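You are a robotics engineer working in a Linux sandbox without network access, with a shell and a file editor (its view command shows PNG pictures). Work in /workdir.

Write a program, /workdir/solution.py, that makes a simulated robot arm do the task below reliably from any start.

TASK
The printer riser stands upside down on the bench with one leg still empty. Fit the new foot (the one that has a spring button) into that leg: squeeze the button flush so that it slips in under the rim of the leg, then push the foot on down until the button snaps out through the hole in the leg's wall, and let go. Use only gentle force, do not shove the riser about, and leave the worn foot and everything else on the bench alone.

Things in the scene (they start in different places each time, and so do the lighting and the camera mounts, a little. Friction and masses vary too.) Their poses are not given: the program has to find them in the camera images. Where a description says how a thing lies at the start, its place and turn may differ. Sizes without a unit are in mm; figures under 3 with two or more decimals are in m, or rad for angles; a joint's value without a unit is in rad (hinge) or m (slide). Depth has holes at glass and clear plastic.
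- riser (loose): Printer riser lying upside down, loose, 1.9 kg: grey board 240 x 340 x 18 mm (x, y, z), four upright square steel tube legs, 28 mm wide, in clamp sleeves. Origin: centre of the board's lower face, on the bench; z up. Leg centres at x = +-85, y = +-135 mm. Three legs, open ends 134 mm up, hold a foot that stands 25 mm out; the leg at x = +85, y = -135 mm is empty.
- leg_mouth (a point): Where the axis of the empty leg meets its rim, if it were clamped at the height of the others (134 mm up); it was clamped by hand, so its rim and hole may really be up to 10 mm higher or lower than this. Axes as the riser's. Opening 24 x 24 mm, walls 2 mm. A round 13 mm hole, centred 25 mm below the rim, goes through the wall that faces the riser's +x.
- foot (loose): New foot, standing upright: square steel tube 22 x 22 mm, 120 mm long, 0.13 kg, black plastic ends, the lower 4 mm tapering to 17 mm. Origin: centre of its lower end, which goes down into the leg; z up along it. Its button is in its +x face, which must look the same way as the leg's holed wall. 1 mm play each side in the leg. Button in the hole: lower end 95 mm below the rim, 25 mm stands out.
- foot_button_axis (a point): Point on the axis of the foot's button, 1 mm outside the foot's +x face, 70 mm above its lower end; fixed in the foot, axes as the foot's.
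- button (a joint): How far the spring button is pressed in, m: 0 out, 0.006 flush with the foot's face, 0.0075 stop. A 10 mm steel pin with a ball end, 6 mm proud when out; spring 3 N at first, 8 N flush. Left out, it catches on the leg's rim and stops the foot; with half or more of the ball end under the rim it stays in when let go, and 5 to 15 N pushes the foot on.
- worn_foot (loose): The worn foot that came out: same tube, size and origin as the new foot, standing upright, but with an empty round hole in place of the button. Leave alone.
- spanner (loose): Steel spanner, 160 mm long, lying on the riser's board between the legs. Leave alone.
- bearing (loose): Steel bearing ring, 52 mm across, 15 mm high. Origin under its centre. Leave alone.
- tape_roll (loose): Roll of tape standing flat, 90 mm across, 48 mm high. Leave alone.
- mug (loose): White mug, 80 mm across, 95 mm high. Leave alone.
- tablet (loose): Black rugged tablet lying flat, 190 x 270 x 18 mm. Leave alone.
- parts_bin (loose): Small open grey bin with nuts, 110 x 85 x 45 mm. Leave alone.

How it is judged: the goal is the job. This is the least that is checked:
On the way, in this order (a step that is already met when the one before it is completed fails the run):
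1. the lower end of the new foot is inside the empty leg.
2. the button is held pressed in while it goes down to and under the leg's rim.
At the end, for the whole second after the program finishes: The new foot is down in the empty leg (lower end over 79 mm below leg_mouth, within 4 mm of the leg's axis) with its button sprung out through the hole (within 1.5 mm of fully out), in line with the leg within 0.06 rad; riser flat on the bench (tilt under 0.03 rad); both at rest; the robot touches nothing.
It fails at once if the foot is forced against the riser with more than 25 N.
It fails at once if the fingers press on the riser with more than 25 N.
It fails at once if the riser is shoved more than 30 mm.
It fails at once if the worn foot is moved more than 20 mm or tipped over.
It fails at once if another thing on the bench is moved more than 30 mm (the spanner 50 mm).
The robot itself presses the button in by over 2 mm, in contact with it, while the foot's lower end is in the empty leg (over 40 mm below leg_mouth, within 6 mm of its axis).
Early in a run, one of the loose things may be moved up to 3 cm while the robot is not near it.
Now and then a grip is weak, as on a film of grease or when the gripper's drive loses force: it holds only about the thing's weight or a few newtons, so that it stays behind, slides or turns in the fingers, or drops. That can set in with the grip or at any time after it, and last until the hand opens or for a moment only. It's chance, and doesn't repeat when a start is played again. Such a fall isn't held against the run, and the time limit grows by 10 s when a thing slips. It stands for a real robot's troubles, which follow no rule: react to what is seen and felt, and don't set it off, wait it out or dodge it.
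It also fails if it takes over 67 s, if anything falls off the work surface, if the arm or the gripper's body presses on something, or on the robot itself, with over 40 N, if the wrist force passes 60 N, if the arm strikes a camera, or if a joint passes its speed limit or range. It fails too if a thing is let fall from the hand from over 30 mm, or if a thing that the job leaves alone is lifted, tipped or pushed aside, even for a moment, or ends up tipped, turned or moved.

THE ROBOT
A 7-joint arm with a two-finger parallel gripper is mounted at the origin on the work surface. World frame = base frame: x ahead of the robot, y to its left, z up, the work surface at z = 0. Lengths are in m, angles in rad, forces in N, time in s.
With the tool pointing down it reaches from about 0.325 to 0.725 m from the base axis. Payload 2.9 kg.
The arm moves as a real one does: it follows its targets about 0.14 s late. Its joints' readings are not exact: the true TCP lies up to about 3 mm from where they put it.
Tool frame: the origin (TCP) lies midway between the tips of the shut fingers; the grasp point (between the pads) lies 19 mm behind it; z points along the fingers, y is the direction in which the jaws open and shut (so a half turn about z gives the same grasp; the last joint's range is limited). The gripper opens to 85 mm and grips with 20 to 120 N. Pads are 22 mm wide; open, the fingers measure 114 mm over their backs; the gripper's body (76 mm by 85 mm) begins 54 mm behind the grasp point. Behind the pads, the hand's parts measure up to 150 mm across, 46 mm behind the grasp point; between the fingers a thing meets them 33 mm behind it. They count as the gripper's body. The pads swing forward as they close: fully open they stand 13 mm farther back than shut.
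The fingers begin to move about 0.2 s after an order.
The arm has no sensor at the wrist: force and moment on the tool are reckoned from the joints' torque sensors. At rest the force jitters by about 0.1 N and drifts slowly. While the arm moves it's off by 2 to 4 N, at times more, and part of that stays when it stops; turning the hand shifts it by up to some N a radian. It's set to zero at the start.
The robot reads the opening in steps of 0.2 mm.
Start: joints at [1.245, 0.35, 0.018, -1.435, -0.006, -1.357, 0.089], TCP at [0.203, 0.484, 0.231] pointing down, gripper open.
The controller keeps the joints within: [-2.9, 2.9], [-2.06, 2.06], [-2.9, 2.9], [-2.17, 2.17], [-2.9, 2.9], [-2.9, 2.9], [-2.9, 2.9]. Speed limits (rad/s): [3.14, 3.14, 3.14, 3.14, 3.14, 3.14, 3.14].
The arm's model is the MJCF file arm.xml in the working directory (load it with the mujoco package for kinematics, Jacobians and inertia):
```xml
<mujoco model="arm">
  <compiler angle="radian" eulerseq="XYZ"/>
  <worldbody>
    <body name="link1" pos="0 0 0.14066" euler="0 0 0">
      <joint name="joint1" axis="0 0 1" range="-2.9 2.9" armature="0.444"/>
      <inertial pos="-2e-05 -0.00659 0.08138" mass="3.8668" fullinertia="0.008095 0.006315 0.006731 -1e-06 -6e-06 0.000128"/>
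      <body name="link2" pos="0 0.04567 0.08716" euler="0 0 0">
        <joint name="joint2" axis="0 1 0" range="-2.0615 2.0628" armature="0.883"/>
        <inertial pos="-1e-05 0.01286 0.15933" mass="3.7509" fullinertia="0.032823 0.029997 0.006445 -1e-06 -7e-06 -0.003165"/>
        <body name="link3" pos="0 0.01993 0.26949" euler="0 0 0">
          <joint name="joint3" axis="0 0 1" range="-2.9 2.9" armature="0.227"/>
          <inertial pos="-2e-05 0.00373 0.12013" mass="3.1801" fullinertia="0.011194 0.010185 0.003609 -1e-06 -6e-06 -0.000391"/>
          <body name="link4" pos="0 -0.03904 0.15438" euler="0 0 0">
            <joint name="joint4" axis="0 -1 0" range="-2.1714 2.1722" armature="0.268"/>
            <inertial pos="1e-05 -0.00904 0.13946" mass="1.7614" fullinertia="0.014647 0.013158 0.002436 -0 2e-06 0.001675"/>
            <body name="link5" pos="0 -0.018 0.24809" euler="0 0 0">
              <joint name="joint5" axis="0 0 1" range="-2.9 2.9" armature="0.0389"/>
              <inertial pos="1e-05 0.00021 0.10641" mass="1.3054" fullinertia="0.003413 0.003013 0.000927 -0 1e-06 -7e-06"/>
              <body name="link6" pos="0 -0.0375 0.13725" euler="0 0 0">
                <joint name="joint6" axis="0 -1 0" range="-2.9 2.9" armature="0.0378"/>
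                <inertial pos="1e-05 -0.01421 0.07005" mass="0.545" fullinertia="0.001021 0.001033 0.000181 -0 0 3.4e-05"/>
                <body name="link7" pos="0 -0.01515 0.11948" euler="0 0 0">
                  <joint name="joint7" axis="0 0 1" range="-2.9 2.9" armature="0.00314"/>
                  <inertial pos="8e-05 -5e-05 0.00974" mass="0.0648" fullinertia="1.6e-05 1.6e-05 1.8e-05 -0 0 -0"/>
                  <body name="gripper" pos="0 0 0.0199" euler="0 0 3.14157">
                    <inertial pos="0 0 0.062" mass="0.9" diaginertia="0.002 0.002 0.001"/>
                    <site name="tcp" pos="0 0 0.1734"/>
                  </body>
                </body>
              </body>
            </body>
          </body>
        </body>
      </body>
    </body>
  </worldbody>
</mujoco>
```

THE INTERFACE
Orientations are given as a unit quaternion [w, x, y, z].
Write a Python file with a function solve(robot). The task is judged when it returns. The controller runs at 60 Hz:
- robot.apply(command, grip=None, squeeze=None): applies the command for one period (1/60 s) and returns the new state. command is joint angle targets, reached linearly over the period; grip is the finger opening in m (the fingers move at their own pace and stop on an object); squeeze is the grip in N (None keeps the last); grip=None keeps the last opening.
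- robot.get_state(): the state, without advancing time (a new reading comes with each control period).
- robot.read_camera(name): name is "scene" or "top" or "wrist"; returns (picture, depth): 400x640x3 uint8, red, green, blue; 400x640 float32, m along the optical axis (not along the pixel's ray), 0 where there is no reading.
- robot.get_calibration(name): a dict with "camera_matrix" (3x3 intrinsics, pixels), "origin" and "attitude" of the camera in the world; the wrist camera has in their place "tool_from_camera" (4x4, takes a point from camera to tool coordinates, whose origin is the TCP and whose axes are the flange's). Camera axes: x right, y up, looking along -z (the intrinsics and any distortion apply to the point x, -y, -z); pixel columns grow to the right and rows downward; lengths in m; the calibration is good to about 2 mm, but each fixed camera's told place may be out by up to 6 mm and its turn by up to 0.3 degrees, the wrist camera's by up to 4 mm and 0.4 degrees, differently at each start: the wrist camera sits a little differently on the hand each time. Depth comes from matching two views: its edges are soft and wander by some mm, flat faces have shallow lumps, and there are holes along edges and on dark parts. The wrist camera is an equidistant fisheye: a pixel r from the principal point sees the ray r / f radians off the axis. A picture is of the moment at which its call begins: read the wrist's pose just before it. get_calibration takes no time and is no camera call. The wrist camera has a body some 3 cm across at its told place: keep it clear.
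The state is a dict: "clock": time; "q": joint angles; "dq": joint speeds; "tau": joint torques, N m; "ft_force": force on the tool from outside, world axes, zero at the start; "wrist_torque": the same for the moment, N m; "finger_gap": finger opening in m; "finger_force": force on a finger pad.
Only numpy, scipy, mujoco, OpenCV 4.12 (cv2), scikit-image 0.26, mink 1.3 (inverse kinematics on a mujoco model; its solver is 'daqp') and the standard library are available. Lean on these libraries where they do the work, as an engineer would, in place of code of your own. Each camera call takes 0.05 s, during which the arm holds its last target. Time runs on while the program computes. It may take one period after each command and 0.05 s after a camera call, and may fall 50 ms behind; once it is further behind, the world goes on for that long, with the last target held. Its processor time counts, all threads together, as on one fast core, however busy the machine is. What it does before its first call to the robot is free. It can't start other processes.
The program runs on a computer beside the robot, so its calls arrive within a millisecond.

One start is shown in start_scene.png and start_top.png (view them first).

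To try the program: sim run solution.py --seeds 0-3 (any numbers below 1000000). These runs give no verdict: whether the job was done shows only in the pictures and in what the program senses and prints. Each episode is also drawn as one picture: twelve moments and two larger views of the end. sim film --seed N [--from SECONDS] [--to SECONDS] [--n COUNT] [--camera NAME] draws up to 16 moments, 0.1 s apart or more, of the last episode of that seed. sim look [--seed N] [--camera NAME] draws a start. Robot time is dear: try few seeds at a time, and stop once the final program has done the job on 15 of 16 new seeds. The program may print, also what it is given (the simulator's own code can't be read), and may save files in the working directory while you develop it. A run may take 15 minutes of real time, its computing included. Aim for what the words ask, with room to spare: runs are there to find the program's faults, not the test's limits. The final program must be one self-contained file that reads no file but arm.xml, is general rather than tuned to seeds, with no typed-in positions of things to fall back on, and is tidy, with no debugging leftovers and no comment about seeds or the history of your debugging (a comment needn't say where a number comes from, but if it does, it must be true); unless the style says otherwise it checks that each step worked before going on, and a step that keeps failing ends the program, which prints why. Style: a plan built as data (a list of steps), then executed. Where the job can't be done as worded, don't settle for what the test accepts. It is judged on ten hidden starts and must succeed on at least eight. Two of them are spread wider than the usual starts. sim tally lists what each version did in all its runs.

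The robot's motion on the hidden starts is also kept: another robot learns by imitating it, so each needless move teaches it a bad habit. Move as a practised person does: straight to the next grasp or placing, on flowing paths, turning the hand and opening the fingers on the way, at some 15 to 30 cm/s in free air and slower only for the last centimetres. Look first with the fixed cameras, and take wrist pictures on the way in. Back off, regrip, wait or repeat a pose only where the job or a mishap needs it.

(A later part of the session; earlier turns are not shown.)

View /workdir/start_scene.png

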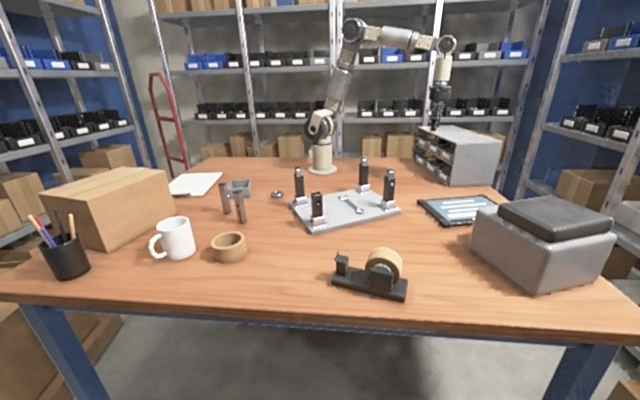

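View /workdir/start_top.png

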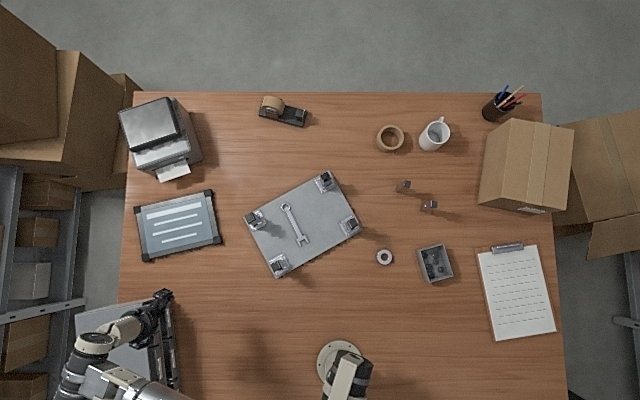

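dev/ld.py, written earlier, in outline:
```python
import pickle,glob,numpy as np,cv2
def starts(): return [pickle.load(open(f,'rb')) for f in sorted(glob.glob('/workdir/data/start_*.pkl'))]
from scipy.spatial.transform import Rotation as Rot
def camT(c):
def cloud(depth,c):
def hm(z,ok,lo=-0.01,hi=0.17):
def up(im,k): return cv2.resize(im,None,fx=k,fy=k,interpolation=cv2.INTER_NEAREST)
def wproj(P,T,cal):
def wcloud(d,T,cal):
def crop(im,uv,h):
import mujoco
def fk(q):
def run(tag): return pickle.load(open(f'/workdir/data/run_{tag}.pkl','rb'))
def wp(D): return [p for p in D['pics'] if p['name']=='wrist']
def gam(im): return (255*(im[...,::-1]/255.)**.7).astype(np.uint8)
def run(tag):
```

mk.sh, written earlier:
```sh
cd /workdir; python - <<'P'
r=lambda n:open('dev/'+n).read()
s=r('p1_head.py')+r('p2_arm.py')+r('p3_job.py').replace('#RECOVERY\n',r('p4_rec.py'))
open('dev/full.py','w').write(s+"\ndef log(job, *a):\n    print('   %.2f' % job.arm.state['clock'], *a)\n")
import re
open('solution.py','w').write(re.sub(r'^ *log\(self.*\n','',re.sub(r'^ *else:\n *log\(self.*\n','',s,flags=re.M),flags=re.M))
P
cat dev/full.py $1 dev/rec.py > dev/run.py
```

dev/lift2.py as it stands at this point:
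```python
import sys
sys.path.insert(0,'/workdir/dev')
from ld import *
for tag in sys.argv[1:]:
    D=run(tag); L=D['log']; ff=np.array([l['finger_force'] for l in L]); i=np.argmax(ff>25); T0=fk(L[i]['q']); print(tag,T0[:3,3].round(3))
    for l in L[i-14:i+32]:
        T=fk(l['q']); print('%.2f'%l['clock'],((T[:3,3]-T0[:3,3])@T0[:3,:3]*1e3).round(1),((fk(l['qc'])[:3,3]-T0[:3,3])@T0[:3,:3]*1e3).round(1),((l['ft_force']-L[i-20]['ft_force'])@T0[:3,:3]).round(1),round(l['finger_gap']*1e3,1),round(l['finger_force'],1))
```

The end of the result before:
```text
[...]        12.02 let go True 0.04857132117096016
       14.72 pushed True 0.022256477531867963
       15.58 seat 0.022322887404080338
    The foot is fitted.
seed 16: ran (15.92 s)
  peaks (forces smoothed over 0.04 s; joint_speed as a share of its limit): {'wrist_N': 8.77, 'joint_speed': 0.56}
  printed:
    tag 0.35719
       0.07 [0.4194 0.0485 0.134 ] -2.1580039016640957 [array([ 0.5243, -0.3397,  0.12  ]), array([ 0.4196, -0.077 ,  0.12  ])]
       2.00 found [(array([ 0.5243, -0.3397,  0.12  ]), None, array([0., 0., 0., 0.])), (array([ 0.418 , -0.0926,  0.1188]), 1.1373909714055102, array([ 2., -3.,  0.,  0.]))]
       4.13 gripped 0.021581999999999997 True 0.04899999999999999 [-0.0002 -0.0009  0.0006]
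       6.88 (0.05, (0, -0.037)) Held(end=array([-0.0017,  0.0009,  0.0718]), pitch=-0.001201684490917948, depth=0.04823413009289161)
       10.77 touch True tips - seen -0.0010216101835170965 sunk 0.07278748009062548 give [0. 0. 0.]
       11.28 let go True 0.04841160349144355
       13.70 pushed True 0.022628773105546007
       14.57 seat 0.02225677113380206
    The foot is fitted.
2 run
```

```bash
cd /workdir && cat > dev/shallow.py <<'E'

_choose = Job.choose_grip
def choose_grip(self):
    turn, depth = _choose(self)
    k = int(self.arm.robot.get_calibration('top')['origin'][0] * 1e5) % 3
    log(self, 'variant', k)
    return [(turn, 0.0435), (turn, SHALLOW_GRIP_DEPTH), (hand_yaw(self.foot.button_yaw + turn + np.pi / 2, self.foot.top) - self.foot.button_yaw, SHALLOW_GRIP_DEPTH)][k]
Job.choose_grip = choose_grip
E
sh dev/mk.sh dev/shallow.py; sim run dev/run.py --seeds 20-23 2>&1 | grep -v -e drawn -e ' mouth '
```

```text
seed 20: ran (25.47 s, 0.08 s of it while the program computed)
  peaks (forces smoothed over 0.04 s; joint_speed as a share of its limit): {'wrist_N': 7.66, 'joint_speed': 0.6}
  printed:
    tag 0.37866
       0.15 [0.4922 0.258  0.134 ] 2.545540647928378 [array([ 0.4647, -0.2596,  0.12  ]), array([ 0.4573, -0.4408,  0.12  ])]
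       4.08 another view [ 0.4594 -0.5179  0.1191] [(array([ 0.4668, -0.261 ,  0.1202]), 0.14226681942412497, array([ 0., -5., -1., -3.])), (array([ 0.4594, -0.4579,  0.1191]), 1.0347111350962799, array([-6., -4.,  0., -1.]))]
       4.73 found [(array([ 0.4668, -0.261 ,  0.1202]), 0.14226681942412497, array([ 0., -5., -1., -3.])), (array([ 0.4591, -0.4587,  0.1194]), 1.0227008706903526, array([-6., -4.,  2., -4.]))]
       4.73 variant 2
       7.22 gripped 0.020988 False 0.022 [ 0.0006 -0.0001  0.0005]
       8.15 SLID Held(end=array([-0.0008, -0.0002,  0.0984]), pitch=0.03522816777966674, depth=0.021645499524669674) 44.15639251470566 0.20589164662799309
       8.47 SLID Held(end=array([-0.0017, -0.0002,  0.0985]), pitch=-0.0050291611572260255, depth=0.021457975459298107) 84.48090881109238 0.2685283212428683
       11.27 (0.05, (0, 0.037)) Held(end=array([-0.0015, -0.0003,  0.0986]), pitch=-0.0027027062710209084, depth=0.021410384913008618)
       15.15 touch True tips - seen 0.03179617941672963 sunk 0.06679343567026175 give [0. 0. 0.]
       15.62 let go False 0.02095806241371756
       19.22 regrip True 0.021581999999999997 0.0037266323130497048
       20.27 sunk True -0.0005034600102593323
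       20.78 let go True 0.048167072279659356
       23.25 pushed True 0.02267831637956877
       24.12 seat 0.022340834938213983
    The foot is fitted.
seed 21: ran (19.99 s, 0.12 s of it while the program computed)
  peaks (forces smoothed over 0.04 s; joint_speed as a share of its limit): {'wrist_N': 8.57, 'joint_speed': 0.68}
  printed:
    tag 0.37812
       0.19 [0.4463 0.3307 0.134 ] 2.9714400268489434 [array([ 0.5019, -0.215 ,  0.12  ]), array([ 0.5002, -0.3457,  0.12  ])]
       2.71 found [(array([ 0.5141, -0.2426,  0.1187]), 1.1891071220607643, array([-3.,  2.,  0.,  0.])), (array([ 0.4998, -0.3577,  0.1187]), 1.1441230865933694, array([-1., -1.,  0.,  0.]))]
       2.71 variant 0
       5.14 gripped 0.021581999999999997 False 0.0435 [ 0.0001 -0.      0.0003]
       8.64 (0.055, (-0.02, 0)) Held(end=array([-0.0013,  0.0001,  0.0766]), pitch=0.006394997164124845, depth=0.04336476615588901)
       12.04 touch True tips - seen 0.012458574416865043 sunk 0.06417665942724594 give [0. 0. 0.]
       12.51 let go False 0.042971662159700164
       13.71 regrip True 0.021581999999999997 0.006425673364443357
       14.78 sunk True 0.001986041106509878
       15.29 let go True 0.04805381121343086
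       17.77 pushed True 0.02252858082962389
       18.64 seat 0.022117256029662635
    The foot is fitted.
seed 22: ran (24.68 s, 0.07 s of it while the program computed)
  peaks (forces smoothed over 0.04 s; joint_speed as a share of its limit): {'wrist_N': 8.05, 'joint_speed': 0.58}
  printed:
    tag 0.35079
       0.13 [0.5983 0.2273 0.134 ] 1.4918381483219307 [array([ 0.6066, -0.1896,  0.12  ]), array([ 0.5057, -0.3521,  0.12  ])]
       3.87 another view [ 0.5441 -0.4102  0.1195] [(array([ 0.6264, -0.2023,  0.119 ]), 0.03598054411214303, array([ 0., -4., -8., -3.])), (array([ 0.5141, -0.3502,  0.1195]), 1.227318009500931, array([-6., -3.,  0., -3.]))]
       4.52 another view [ 0.6859 -0.2612  0.1193] [(array([ 0.6259, -0.2012,  0.1193]), 0.06948761377535584, array([  0.,  -4., -11.,  -6.])), (array([ 0.5134, -0.3511,  0.1192]), 1.2177225063993586, array([-6., -3., -1., -6.]))]
       5.82 found [(array([ 0.6281, -0.2022,  0.1192]), 0.023203011562404896, array([  2.,  -4., -14., -12.])), (array([ 0.5148, -0.3489,  0.1194]), 1.213079796070298, array([ -9.,  -3.,  -3., -12.]))]
       5.82 variant 2
       7.53 gripped 0.020988 False 0.022 [ 0.0001 -0.0001  0.0006]
       8.78 SLID Held(end=array([0.0016, 0.0002, 0.0986]), pitch=0.029948967698432746, depth=0.021343124537718715) 43.978880904614925 0.26626486154879947
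       9.42 SLID Held(end=array([-0.0012,  0.0001,  0.0988]), pitch=0.004497343962113949, depth=0.021158107554050114) 84.56734523177147 0.28474564771283667
       10.63 (0.055, (-0.02, 0)) Held(end=array([-0.0011,  0.0002,  0.0989]), pitch=0.008235047393708833, depth=0.021133880880184055)
       14.25 touch True tips - seen 0.033272889634965525 sunk 0.06559322948485041 give [0. 0. 0.]
       14.72 let go False 0.020937033323376597
       18.32 regrip True 0.021581999999999997 0.005288813325584035
       19.40 sunk True 0.0012776389895465812
       19.92 let go True 0.04764919356084063
       22.47 pushed True 0.022509910657385196
       23.33 seat 0.02198955213689427
    The foot is fitted.
seed 23: ran (19.33 s, 0.07 s of it while the program computed)
  peaks (forces smoothed over 0.04 s; joint_speed as a share of its limit): {'wrist_N': 8.86, 'joint_speed': 0.69}
  printed:
    tag 0.36903
       0.13 [ 0.4965 -0.1035  0.134 ] -0.7414984602178263 [array([ 0.5807, -0.2903,  0.12  ]), array([ 0.507 , -0.2351,  0.12  ])]
       2.50 found [(array([ 0.594 , -0.3051,  0.1175]), 1.1802071203853977, array([ 2., -1.,  0.,  0.])), (array([ 0.5101, -0.229 ,  0.1179]), 1.4674018628234462, array([-2., -2.,  0.,  0.]))]
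       2.50 variant 0
       5.10 gripped 0.021581999999999997 False 0.0435 [-0.     -0.0002  0.0003]
       7.45 (0.05, (0, -0.037)) Held(end=array([-0.0014,  0.    ,  0.0766]), pitch=-0.005038933763910763, depth=0.04341570238574351)
       11.48 touch True tips - seen 0.009668167228836566 sunk 0.06691613038541992 give [0. 0. 0.]
       11.95 let go False 0.04318238727363183
       13.15 regrip True 0.021581999999999997 0.0038280088694477576
       14.17 sunk True -0.00061058100789943
       14.68 let go True 0.04838572816768927
       17.12 pushed True 0.022592220797363533
       17.98 seat 0.02189739245174327
    The foot is fitted.
4 run
```

```bash
cd /workdir && sh dev/mk.sh dev/drop.py; sim run dev/run.py --seeds 16,18,24,25 2>&1 | grep -v -e drawn -e ' mouth ' | cut -c1-330
```

```text
seed 16: ran (16.08 s)
  peaks (forces smoothed over 0.04 s; joint_speed as a share of its limit): {'wrist_N': 8.76, 'joint_speed': 0.58}
  printed:
    tag 0.35719
       0.07 [0.4194 0.0485 0.134 ] -2.1580039016640957 [array([ 0.5243, -0.3397,  0.12  ]), array([ 0.4196, -0.077 ,  0.12  ])]
       2.00 found [(array([ 0.5243, -0.3397,  0.12  ]), None, array([0., 0., 0., 0.])), (array([ 0.418 , -0.0926,  0.1188]), 1.1373909714055102, array([ 2., -3.,  0.,  0.]))]
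       4.13 gripped 0.021581999999999997 True 0.04899999999999999 [-0.0002 -0.0009  0.0006]
       4.62 SLID Held(end=array([0.0017, 0.0004, 0.0862]), pitch=0.03146565006897639, depth=0.03379800445410385) 46.91512539982796 0.09222405487113741
    At 6.5 s, could not lift the foot: the grip was weak.
       8.32 gripped 0.021581999999999997 True 0.04899999999999999 [-0.0001 -0.0006  0.0006]
       10.20 FORCED DROP [ 0.4298 -0.0224  0.2579]
       10.77 no held fit 0.021581999999999997
    At 10.8 s, could not carry it to the leg: the foot slipped out of the fingers.
       12.97 things [(60, array([ 0.5228, -0.3288,  0.0283])), (389, array([ 0.3657, -0.0333,  0.0207])), (90, array([ 0.4092, -0.2385,  0.0383]))] [(array([ 0.3626, -0.034 ,  0.011 ]), array([-0.9955, -0.095 ,  0.0047]))]
       14.60 fallen [ 0.3626 -0.0343  0.0104] [-0.9965 -0.0834  0.0036] -0.0005960235372185706 0.071043951266277
       14.67 fallen [ 0.3628 -0.0341  0.0103] [-0.9965 -0.0831  0.0037] -0.0012035716325044632 0.071043951266277
       14.73 fallen [ 0.3626 -0.0342  0.0103] [-0.9967 -0.0811  0.0053] -0.001796405017375946 0.071043951266277
       14.73 way None None [array([ 0.5006, -0.1523, -0.0008]), array([ 0.3774,  0.1864, -0.0001]), array([ 0.5834, -0.1878, -0.0015]), array([0.3361, 0.2587, 0.0008]), array([0.4207, 0.2562, 0.0002])]
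    At 14.7 s, could not stand the foot up: it lies where the hand cannot get at it.
    Gave up: could not stand the foot up: it lies where the hand cannot get at it.
seed 18: ran (38.83 s, 0.18 s of it while the program computed)
  peaks (forces smoothed over 0.04 s; joint_speed as a share of its limit): {'wrist_N': 7.03, 'joint_speed': 0.7}
  printed:
    tag 0.36694
       0.07 [0.4382 0.2086 0.134 ] 2.761678061780794 [array([ 0.5364, -0.1997,  0.12  ]), array([ 0.5228, -0.292 ,  0.12  ])]
       3.47 found [(array([ 0.5371, -0.2051,  0.1189]), 0.19492846667023164, array([ 0., -3., -2., -2.])), (array([ 0.5252, -0.2667,  0.1187]), 0.5398709133642029, array([-4., -4.,  0.,  2.]))]
       5.77 gripped 0.021581999999999997 True 0.04899999999999999 [ 0.0001 -0.0001  0.0007]
       6.70 FORCED DROP [ 0.5239 -0.2641  0.1789]
       7.27 no held fit 0.021581999999999997
    At 7.3 s, could not carry it to the leg: the foot slipped out of the fingers.
       8.50 things [(316, array([ 0.6276, -0.2016,  0.0192])), (355, array([ 0.5992, -0.1423,  0.0193])), (84, array([ 0.5072, -0.1205,  0.0306])), (73, array([ 0.4306, -0.2364,  0.036 ])), (90, array([ 0.3214, -0.2406,  0.0343]))] [(array([ 0.6001, -0.1418,  0.0093]), array([-0.9416, -0.3366,  0.0056]))]
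       9.82 fallen [ 0.5997 -0.1425  0.0098] [-0.9419 -0.3358 -0.0032] 0.00018051862716674807 0.149349602891575
       9.88 fallen [ 0.5997 -0.1426  0.0097] [-0.9439 -0.3303 -0.0016] 0.001075010746717453 0.149349602891575
       9.95 fallen [ 0.5994 -0.1428  0.0098] [-0.942  -0.3356 -0.0041] 0.0015896255150437354 0.149349602891575
       9.95 way [array([ 0.5301, -0.1252,  0.21  , -0.232 ,  0.    ]), array([ 0.5984, -0.1431,  0.21  , -2.7994,  0.5   ]), array([ 0.5984, -0.1431,  0.0517, -2.7994,  0.5   ]), array([ 0.5759, -0.1512,  0.0078, -2.7994,  0.5   ])] [array([ 0.5759, -0.1512,  0.17  , -2.7994,  0.5   ]), array([ 0.6283, -0.0859,  0.17  , -1.5427,
       16.33 picked 0.019998 [0.0002 0.0001 0.0003]
       21.48 stood True 0.0012213831399450759
       24.98 found [(array([ 0.629 , -0.0902,  0.1187]), 0.02431442684219639, array([-1.,  0.,  0.,  2.]))]
       27.02 gripped 0.021581999999999997 True 0.04899999999999999 [0.0003 0.     0.0007]
       29.68 (0.05, (0, -0.037)) Held(end=array([-0.0015, -0.0004,  0.0714]), pitch=-0.002276333478081951, depth=0.04856840782275155)
       33.63 touch True tips - seen -0.0006157201462581308 sunk 0.07204731232350658 give [0. 0. 0.]
       34.15 let go True 0.0482911209390024
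       36.62 pushed True 0.02251867769937599
       37.48 seat 0.022112335523555876
    The foot is fitted.
seed 24: ran (50.28 s, 39.81 s of it while the program computed)
  peaks (forces smoothed over 0.04 s; joint_speed as a share of its limit): {'wrist_N': 6.09, 'joint_speed': 0.65}
  printed:
    tag 0.36830
       0.07 [0.4784 0.3376 0.134 ] 2.227200471854327 [array([ 0.4642, -0.2186,  0.12  ]), array([ 0.4398, -0.1663,  0.12  ])]
       2.12 found [(array([ 0.4592, -0.252 ,  0.117 ]), 1.1971674587497334, array([-1.,  2.,  0.,  0.])), (array([ 0.4403, -0.1714,  0.1177]), 0.7606588542748018, array([-2., -2.,  0.,  0.]))]
       4.70 gripped 0.021581999999999997 True 0.04899999999999999 [ 0.0008 -0.0003  0.0006]
       5.63 FORCED DROP [ 0.4581 -0.2508  0.1799]
       6.20 no held fit 0.021581999999999997
    At 6.3 s, could not carry it to the leg: the foot slipped out of the fingers.
       7.75 things [(398, array([ 0.5259, -0.1413,  0.0206])), (380, array([ 0.4267, -0.08  ,  0.0209])), (55, array([ 0.2712, -0.2476,  0.0357]))] [(array([ 0.5269, -0.1407,  0.0109]), array([-0.8217, -0.5699,  0.0037])), (array([ 0.4236, -0.076 ,  0.0112]), array([-0.6812,  0.7321,  0.0036]))]
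       8.98 fallen [ 0.5263 -0.1415  0.0106] [-0.8172 -0.5764  0.0011] 2.574026584625241e-05 0.15093689519363018
       9.11 fallen [ 0.5265 -0.1414  0.0106] [-0.8165 -0.5774 -0.0016] 0.0004272585734724998 0.15093689519363018
       9.18 fallen [ 0.5262 -0.1415  0.0105] [-0.8159 -0.5782 -0.002 ] 0.0005253590229484771 0.15093689519363018
       9.18 way None None [array([ 0.549 , -0.1721, -0.0001]), array([ 0.5217, -0.0947,  0.0003]), array([ 0.6114, -0.1207,  0.0001]), array([ 0.5717, -0.0309,  0.001 ]), array([ 0.5825, -0.2509, -0.0014])]
    At 9.2 s, could not stand the foot up: it lies where the hand cannot get at it.
    Gave up: could not stand the foot up: it lies where the hand cannot get at it.
seed 25: ran (15.38 s, 0.22 s of it while the program computed)
  peaks (forces smoothed over 0.04 s; joint_speed as a share of its limit): {'wrist_N': 4.64, 'joint_speed': 0.68}
  printed:
    tag 0.35384
       0.14 [0.401  0.1206 0.134 ] -2.892059211554696 [array([ 0.6215, -0.2679,  0.12  ]), array([ 0.4576, -0.2944,  0.12  ])]
       3.52 found [(array([ 0.627 , -0.2695,  0.1195]), 0.91499000500455, array([-1., -2.,  2.,  0.])), (array([ 0.463 , -0.2926,  0.119 ]), 0.3107338402219947, array([-6., -4.,  0., -1.]))]
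       5.74 gripped 0.021581999999999997 True 0.04899999999999999 [ 0.0002 -0.0008  0.0008]
       7.31 FORCED DROP [ 0.5912 -0.1794  0.2571]
       7.88 no held fit 0.021581999999999997
    At 7.9 s, could not carry it to the leg: the foot slipped out of the fingers.
       9.31 things [(321, array([0.4671, 0.0577, 0.0388])), (66, array([ 0.4629, -0.2858,  0.0296])), (72, array([ 0.3904, -0.3196,  0.0353]))] []
       10.64 things [(42, array([ 0.7191, -0.3476,  0.0834])), (47, array([ 0.6702, -0.4069,  0.08  ])), (56, array([ 0.6593, -0.1102,  0.0452])), (73, array([ 0.4633, -0.2874,  0.0297])), (55, array([ 0.3897, -0.3044,  0.0366]))] []
       12.32 things [(358, array([0.4665, 0.0574, 0.0387])), (62, array([ 0.4586, -0.284 ,  0.0305])), (46, array([ 0.3866, -0.3095,  0.0353]))] [(array([0.4666, 0.058 , 0.0286]), array([-0.5249,  0.8511,  0.0102]))]
       13.76 fallen [0.4618 0.0637 0.0282] [-0.53    0.848   0.0086] -0.0002587549388408661 0.12859265416024046
       13.82 fallen [0.4602 0.0662 0.0282] [-0.5298  0.8481  0.0064] -0.0005180899053812027 0.12859265416024046
       13.89 fallen [0.4595 0.0676 0.0282] [-0.5271  0.8498  0.0061] -0.0008243512362241745 0.12859265416024046
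       13.89 way None None [array([0.4293, 0.2449, 0.0016]), array([0.5128, 0.264 , 0.001 ]), array([0.3495, 0.2513, 0.0007]), array([0.4069, 0.3226, 0.0009]), array([0.2934, 0.3126, 0.0016])]
    At 13.9 s, could not stand the foot up: it lies where the hand cannot get at it.
    Gave up: could not stand the foot up: it lies where the hand cannot get at it.
4 run
```

```bash
cd /workdir && cat > dev/replay.py <<'E'
import sys,os,pickle
sys.path.insert(0,'/workdir/dev'); os.chdir('/workdir')
from ld import *
import full as S
class Done(Exception): pass
class Fake:
    def __init__(s,D): s.D=D; s.L=iter(D['log']); s.P=iter(D['pics']); s.st=D['pics'][0]['st']
    def get_state(s): return s.st
    def get_calibration(s,n): return s.D['cal' if n=='wrist' else 'top']
    def apply(s,*a): s.st=next(s.L); return s.st
    def read_camera(s,n): p=next(s.P); return p['rgb'],p['d']
def replay(tag,when):
    tr=S.Job.travel; log=S.log; S.log=lambda *a:None
    def travel(self,seconds):
        if not hasattr(self,'x') and self.arm.state['clock']>when-.012:
            self.x=1; self.arm.gap=.03; self.arm.wait(.25); self.arm.gap=0.
        tr(self,seconds)
    S.Job.travel=travel; out={}; ins=S.Job.inspect_fallen
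    def spy(self):
        out['r']=ins(self); out['job']=self; raise Done
    S.Job.inspect_fallen=spy
    try: S.solve(Fake(run(tag)))
    except Done: pass
    S.Job.travel=tr; S.Job.inspect_fallen=ins; S.log=log
    j=out['job']
    pickle.dump(dict(r=out['r'],q=j.arm.commanded.q,lead=j.arm.lead,mount=j.arm.mount,job={k:v for k,v in vars(j).items() if k not in('arm','held','helds')}),open(f'data/fallen_{tag}.pkl','wb'))
    print(tag,out['r'][:2],len(out['r'][2]))
if __name__=='__main__':
    for a in sys.argv[1:]: t,w=a.split(':'); replay(t,float(w))
E
python dev/replay.py 0.35719:10.20 0.36694:6.70 0.36830:5.63 0.35384:7.31; sim film --seed 25 --from 7 --to 15 --n 8; sim film --seed 16 --from 10 --to 16 --n 8
```

```text
At 6.5 s, could not lift the foot: the grip was weak.
At 10.8 s, could not carry it to the leg: the foot slipped out of the fingers.
0.35719 (array([ 0.30280558, -0.03908135,  0.01064566]), array([ 0.99668781,  0.08114807, -0.00532871])) 34658
At 7.3 s, could not carry it to the leg: the foot slipped out of the fingers.
0.36694 (array([ 0.65593268, -0.12264676,  0.01003419]), array([-0.94200529, -0.33557303, -0.00409559])) 33155
At 6.3 s, could not carry it to the leg: the foot slipped out of the fingers.
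0.36830 (array([ 0.57519767, -0.10684013,  0.01059774]), array([-0.81586185, -0.57824348, -0.00198052])) 33322
At 7.9 s, could not carry it to the leg: the foot slipped out of the fingers.
0.35384 (array([0.42784173, 0.11853783, 0.02857207]), array([ 0.52707593, -0.849796  , -0.00614222])) 31598
picture: /workdir/pics/part_0_25.png
picture: /workdir/pics/part_1_16.png
```

View /workdir/pics/part_0_25.png

View /workdir/pics/part_1_16.png

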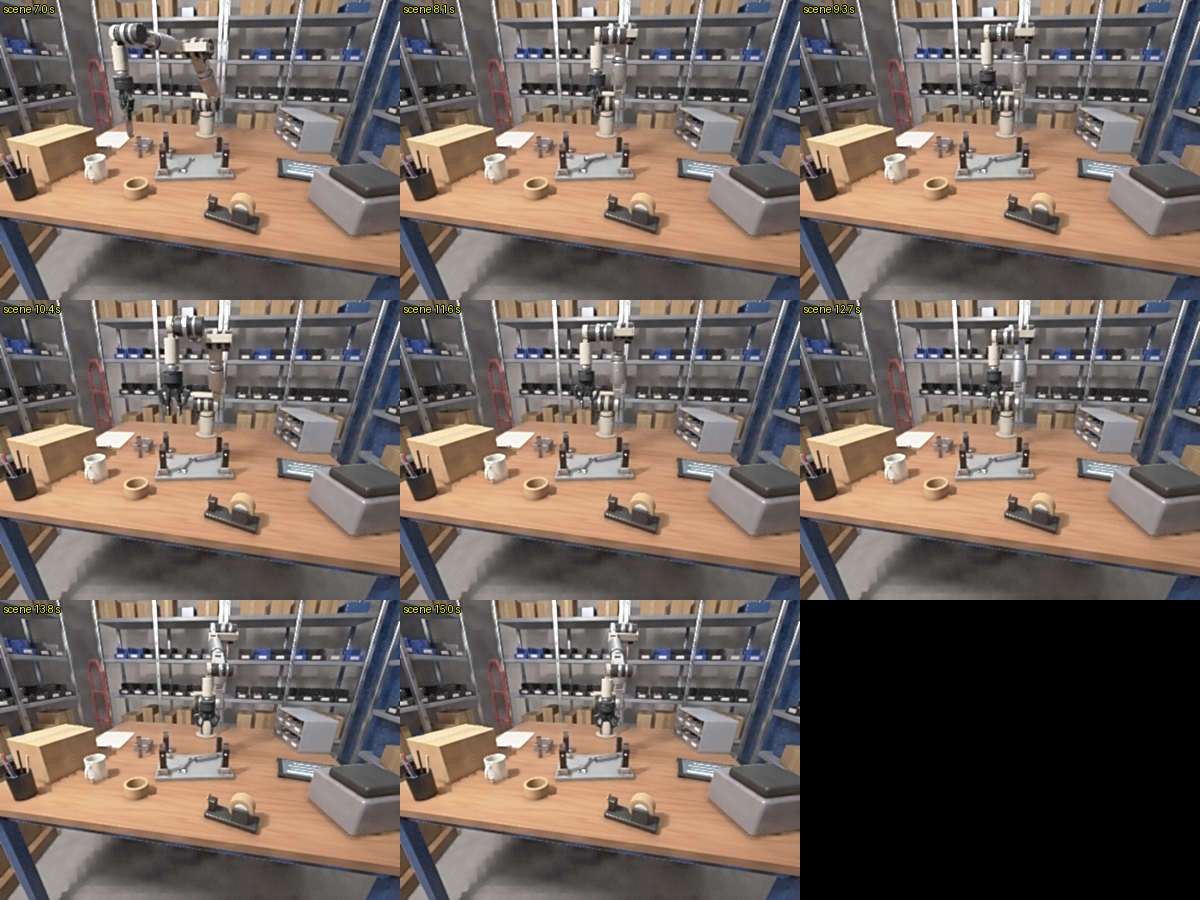

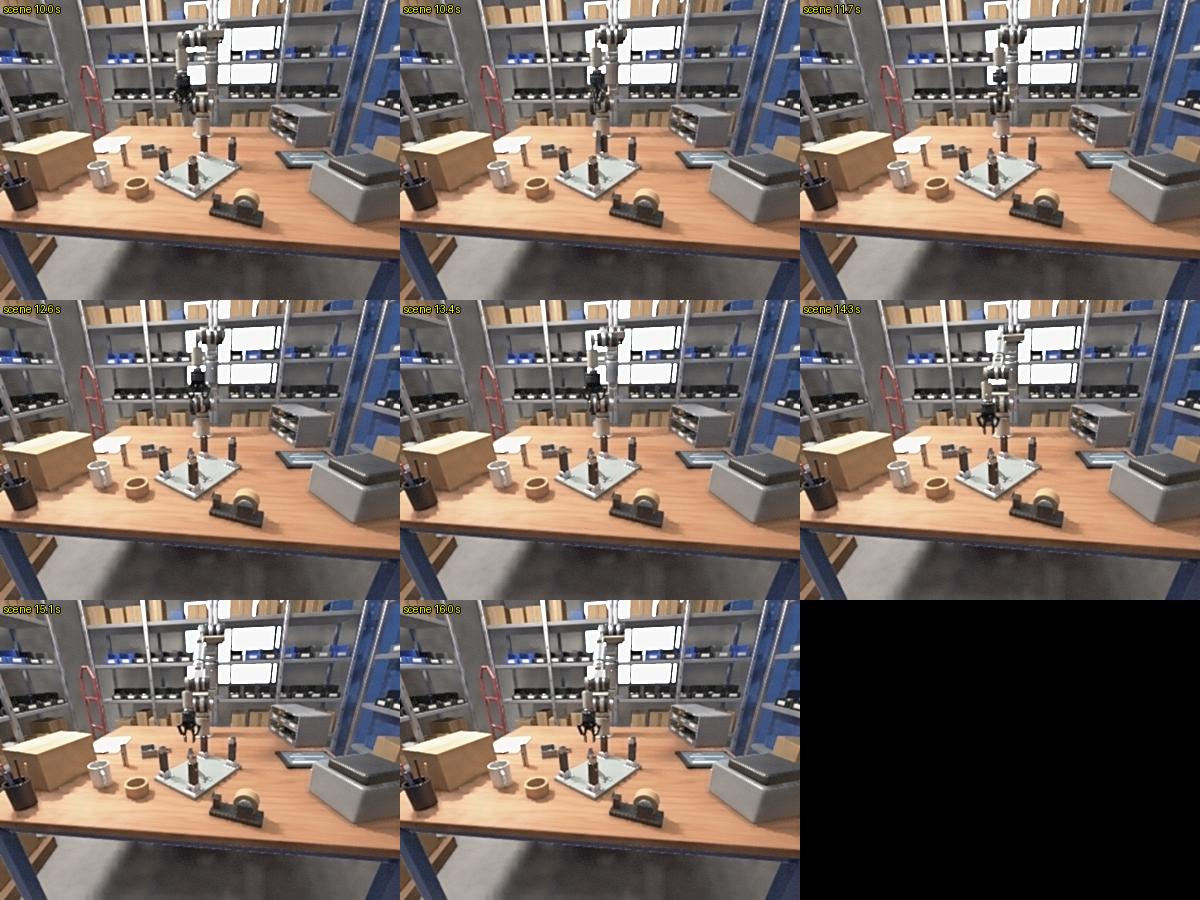

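```bash
cd /workdir && cat > dev/planit.py <<'E'
import sys,os,pickle,time,itertools
sys.path.insert(0,'/workdir/dev'); os.chdir('/workdir')
from ld import *
import full as S
def load(tag):
    d=pickle.load(open(f'data/fallen_{tag}.pkl','rb')); arm=S.Arm(); job=S.Job(arm); vars(job).update(d['job'])
    arm.commanded.update(d['q']); arm.halt(d['lead']); arm.mount=d['mount']; return job,*d['r']
if __name__=='__main__':
  for tag in sys.argv[1:]:
    job,top,axis,obs=load(tag); print(tag,top,axis)
    for lean,back,side in itertools.product((0.75,0.5,0.25,0,-.25),(0.03,0.055,0.085,.1),(1,-1)):
        point=top+back*axis; yaw=S.hand_yaw(S.bearing(side*axis),point)
        grip=np.r_[point+S.FOOT_HALF*(np.sin(lean)-.65)*S.UP,yaw,side*lean]
        near=grip-np.r_[0.05*S.attitude(*grip[3:])[:,2],0,0]; arm=job.arm
        poses=[np.r_[arm.lead[:2],0.21,arm.lead[3:]],np.r_[near[:2],0.21,near[3:]],near,grip]
        P=S.between(arm.lead,*poses)
        print(lean,back,side,'hit',S.hand_hits(grip,S.WIDE_GAP,obs),'over %.3f'%max(map(S.overreach,P)),'way hits',sum(S.hand_hits(p,S.WIDE_GAP,obs) for p in P),'ik',arm.rehearse(arm.commanded.q,P) is not None)
E
python dev/planit.py 0.35719 0.35384 0.36830
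```

```text
0.35719 [ 0.30280558 -0.03908135  0.01064566] [ 0.99668781  0.08114807 -0.00532871]
0.75 0.03 1 hit True over 0.276 way hits 2 ik False
0.75 0.03 -1 hit True over 0.276 way hits 2 ik False
0.75 0.055 1 hit True over 0.257 way hits 3 ik False
0.75 0.055 -1 hit True over 0.257 way hits 3 ik False
0.75 0.085 1 hit True over 0.232 way hits 5 ik False
0.75 0.085 -1 hit True over 0.232 way hits 5 ik False
0.75 0.1 1 hit True over 0.219 way hits 5 ik False
0.75 0.1 -1 hit True over 0.219 way hits 5 ik False
0.5 0.03 1 hit True over 0.196 way hits 2 ik False
0.5 0.03 -1 hit True over 0.196 way hits 2 ik False
0.5 0.055 1 hit True over 0.175 way hits 4 ik False
0.5 0.055 -1 hit True over 0.175 way hits 4 ik False
0.5 0.085 1 hit True over 0.150 way hits 4 ik False
0.5 0.085 -1 hit True over 0.150 way hits 4 ik False
0.5 0.1 1 hit True over 0.136 way hits 3 ik False
0.5 0.1 -1 hit True over 0.136 way hits 3 ik False
0.25 0.03 1 hit True over 0.118 way hits 2 ik False
0.25 0.03 -1 hit True over 0.118 way hits 2 ik False
0.25 0.055 1 hit True over 0.095 way hits 4 ik False
0.25 0.055 -1 hit True over 0.095 way hits 4 ik False
0.25 0.085 1 hit True over 0.067 way hits 2 ik True
0.25 0.085 -1 hit True over 0.067 way hits 2 ik False
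0.25 0.1 1 hit False over 0.053 way hits 0 ik True
0.25 0.1 -1 hit True over 0.053 way hits 1 ik False
0 0.03 1 hit True over 0.044 way hits 4 ik True
0 0.03 -1 hit True over 0.044 way hits 4 ik False
0 0.055 1 hit True over 0.020 way hits 4 ik True
0 0.055 -1 hit True over 0.020 way hits 4 ik False
0 0.085 1 hit False over 0.000 way hits 0 ik True
0 0.085 -1 hit False over 0.000 way hits 0 ik False
0 0.1 1 hit True over 0.000 way hits 4 ik True
0 0.1 -1 hit True over 0.000 way hits 4 ik False
-0.25 0.03 1 hit True over 0.000 way hits 4 ik True
-0.25 0.03 -1 hit True over 0.000 way hits 4 ik False
-0.25 0.055 1 hit True over 0.000 way hits 2 ik True
-0.25 0.055 -1 hit True over 0.000 way hits 2 ik True
-0.25 0.085 1 hit True over 0.000 way hits 6 ik True
-0.25 0.085 -1 hit True over 0.000 way hits 6 ik True
-0.25 0.1 1 hit True over 0.000 way hits 5 ik True
-0.25 0.1 -1 hit True over 0.000 way hits 5 ik True
0.35384 [0.42784173 0.11853783 0.02857207] [ 0.52707593 -0.849796   -0.00614222]
0.75 0.03 1 hit True over 0.000 way hits 9 ik True
0.75 0.03 -1 hit True over 0.000 way hits 9 ik True
0.75 0.055 1 hit True over 0.000 way hits 8 ik True
0.75 0.055 -1 hit True over 0.000 way hits 8 ik True
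0.75 0.085 1 hit True over 0.000 way hits 7 ik True
0.75 0.085 -1 hit True over 0.000 way hits 7 ik True
0.75 0.1 1 hit True over 0.000 way hits 8 ik True
0.75 0.1 -1 hit True over 0.000 way hits 8 ik True
0.5 0.03 1 hit True over 0.000 way hits 8 ik True
0.5 0.03 -1 hit True over 0.000 way hits 8 ik True
0.5 0.055 1 hit True over 0.000 way hits 7 ik True
0.5 0.055 -1 hit True over 0.000 way hits 7 ik True
0.5 0.085 1 hit True over 0.000 way hits 6 ik True
0.5 0.085 -1 hit True over 0.000 way hits 6 ik True
0.5 0.1 1 hit True over 0.000 way hits 6 ik True
0.5 0.1 -1 hit True over 0.000 way hits 6 ik True
0.25 0.03 1 hit True over 0.000 way hits 7 ik True
0.25 0.03 -1 hit True over 0.000 way hits 7 ik True
0.25 0.055 1 hit True over 0.000 way hits 5 ik True
0.25 0.055 -1 hit True over 0.000 way hits 5 ik True
0.25 0.085 1 hit False over 0.000 way hits 0 ik True
0.25 0.085 -1 hit True over 0.000 way hits 2 ik True
0.25 0.1 1 hit False over 0.000 way hits 0 ik True
0.25 0.1 -1 hit True over 0.000 way hits 3 ik True
0 0.03 1 hit True over 0.000 way hits 4 ik True
0 0.03 -1 hit True over 0.000 way hits 4 ik True
0 0.055 1 hit True over 0.000 way hits 2 ik True
0 0.055 -1 hit True over 0.000 way hits 2 ik True
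0 0.085 1 hit False over 0.000 way hits 0 ik True
0 0.085 -1 hit True over 0.000 way hits 1 ik True
0 0.1 1 hit False over 0.000 way hits 0 ik True
0 0.1 -1 hit False over 0.000 way hits 0 ik True
-0.25 0.03 1 hit True over 0.000 way hits 2 ik True
-0.25 0.03 -1 hit True over 0.000 way hits 2 ik True
-0.25 0.055 1 hit True over 0.000 way hits 1 ik True
-0.25 0.055 -1 hit True over 0.000 way hits 1 ik True
-0.25 0.085 1 hit True over 0.000 way hits 1 ik True
-0.25 0.085 -1 hit True over 0.000 way hits 1 ik True
-0.25 0.1 1 hit True over 0.000 way hits 1 ik True
-0.25 0.1 -1 hit True over 0.000 way hits 1 ik True
0.36830 [ 0.57519767 -0.10684013  0.01059774] [-0.81586185 -0.57824348 -0.00198052]
0.75 0.03 1 hit False over 0.000 way hits 0 ik True
0.75 0.03 -1 hit False over 0.000 way hits 0 ik True
0.75 0.055 1 hit False over 0.000 way hits 0 ik True
0.75 0.055 -1 hit False over 0.000 way hits 0 ik True
0.75 0.085 1 hit False over 0.000 way hits 0 ik True
0.75 0.085 -1 hit False over 0.000 way hits 0 ik True
0.75 0.1 1 hit False over 0.000 way hits 0 ik True
0.75 0.1 -1 hit False over 0.000 way hits 0 ik True
0.5 0.03 1 hit False over 0.000 way hits 0 ik True
0.5 0.03 -1 hit False over 0.000 way hits 0 ik True
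0.5 0.055 1 hit False over 0.000 way hits 0 ik True
0.5 0.055 -1 hit False over 0.000 way hits 0 ik True
0.5 0.085 1 hit False over 0.000 way hits 0 ik True
0.5 0.085 -1 hit False over 0.000 way hits 0 ik True
0.5 0.1 1 hit False over 0.000 way hits 0 ik True
0.5 0.1 -1 hit False over 0.000 way hits 0 ik True
0.25 0.03 1 hit False over 0.000 way hits 0 ik True
0.25 0.03 -1 hit False over 0.000 way hits 0 ik True
0.25 0.055 1 hit False over 0.000 way hits 0 ik True
0.25 0.055 -1 hit False over 0.000 way hits 0 ik True
0.25 0.085 1 hit True over 0.000 way hits 1 ik True
0.25 0.085 -1 hit False over 0.000 way hits 0 ik True
0.25 0.1 1 hit True over 0.000 way hits 1 ik True
0.25 0.1 -1 hit False over 0.000 way hits 0 ik True
0 0.03 1 hit True over 0.000 way hits 2 ik True
0 0.03 -1 hit False over 0.000 way hits 0 ik True
0 0.055 1 hit True over 0.000 way hits 2 ik True
0 0.055 -1 hit False over 0.000 way hits 0 ik True
0 0.085 1 hit True over 0.000 way hits 5 ik True
0 0.085 -1 hit True over 0.000 way hits 5 ik True
0 0.1 1 hit True over 0.000 way hits 6 ik True
0 0.1 -1 hit True over 0.000 way hits 6 ik True
-0.25 0.03 1 hit True over 0.000 way hits 3 ik True
-0.25 0.03 -1 hit True over 0.000 way hits 2 ik True
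-0.25 0.055 1 hit True over 0.000 way hits 5 ik True
-0.25 0.055 -1 hit True over 0.000 way hits 5 ik True
-0.25 0.085 1 hit True over 0.000 way hits 8 ik True
-0.25 0.085 -1 hit True over 0.000 way hits 8 ik True
-0.25 0.1 1 hit True over 0.000 way hits 9 ik True
-0.25 0.1 -1 hit True over 0.000 way hits 9 ik True
```

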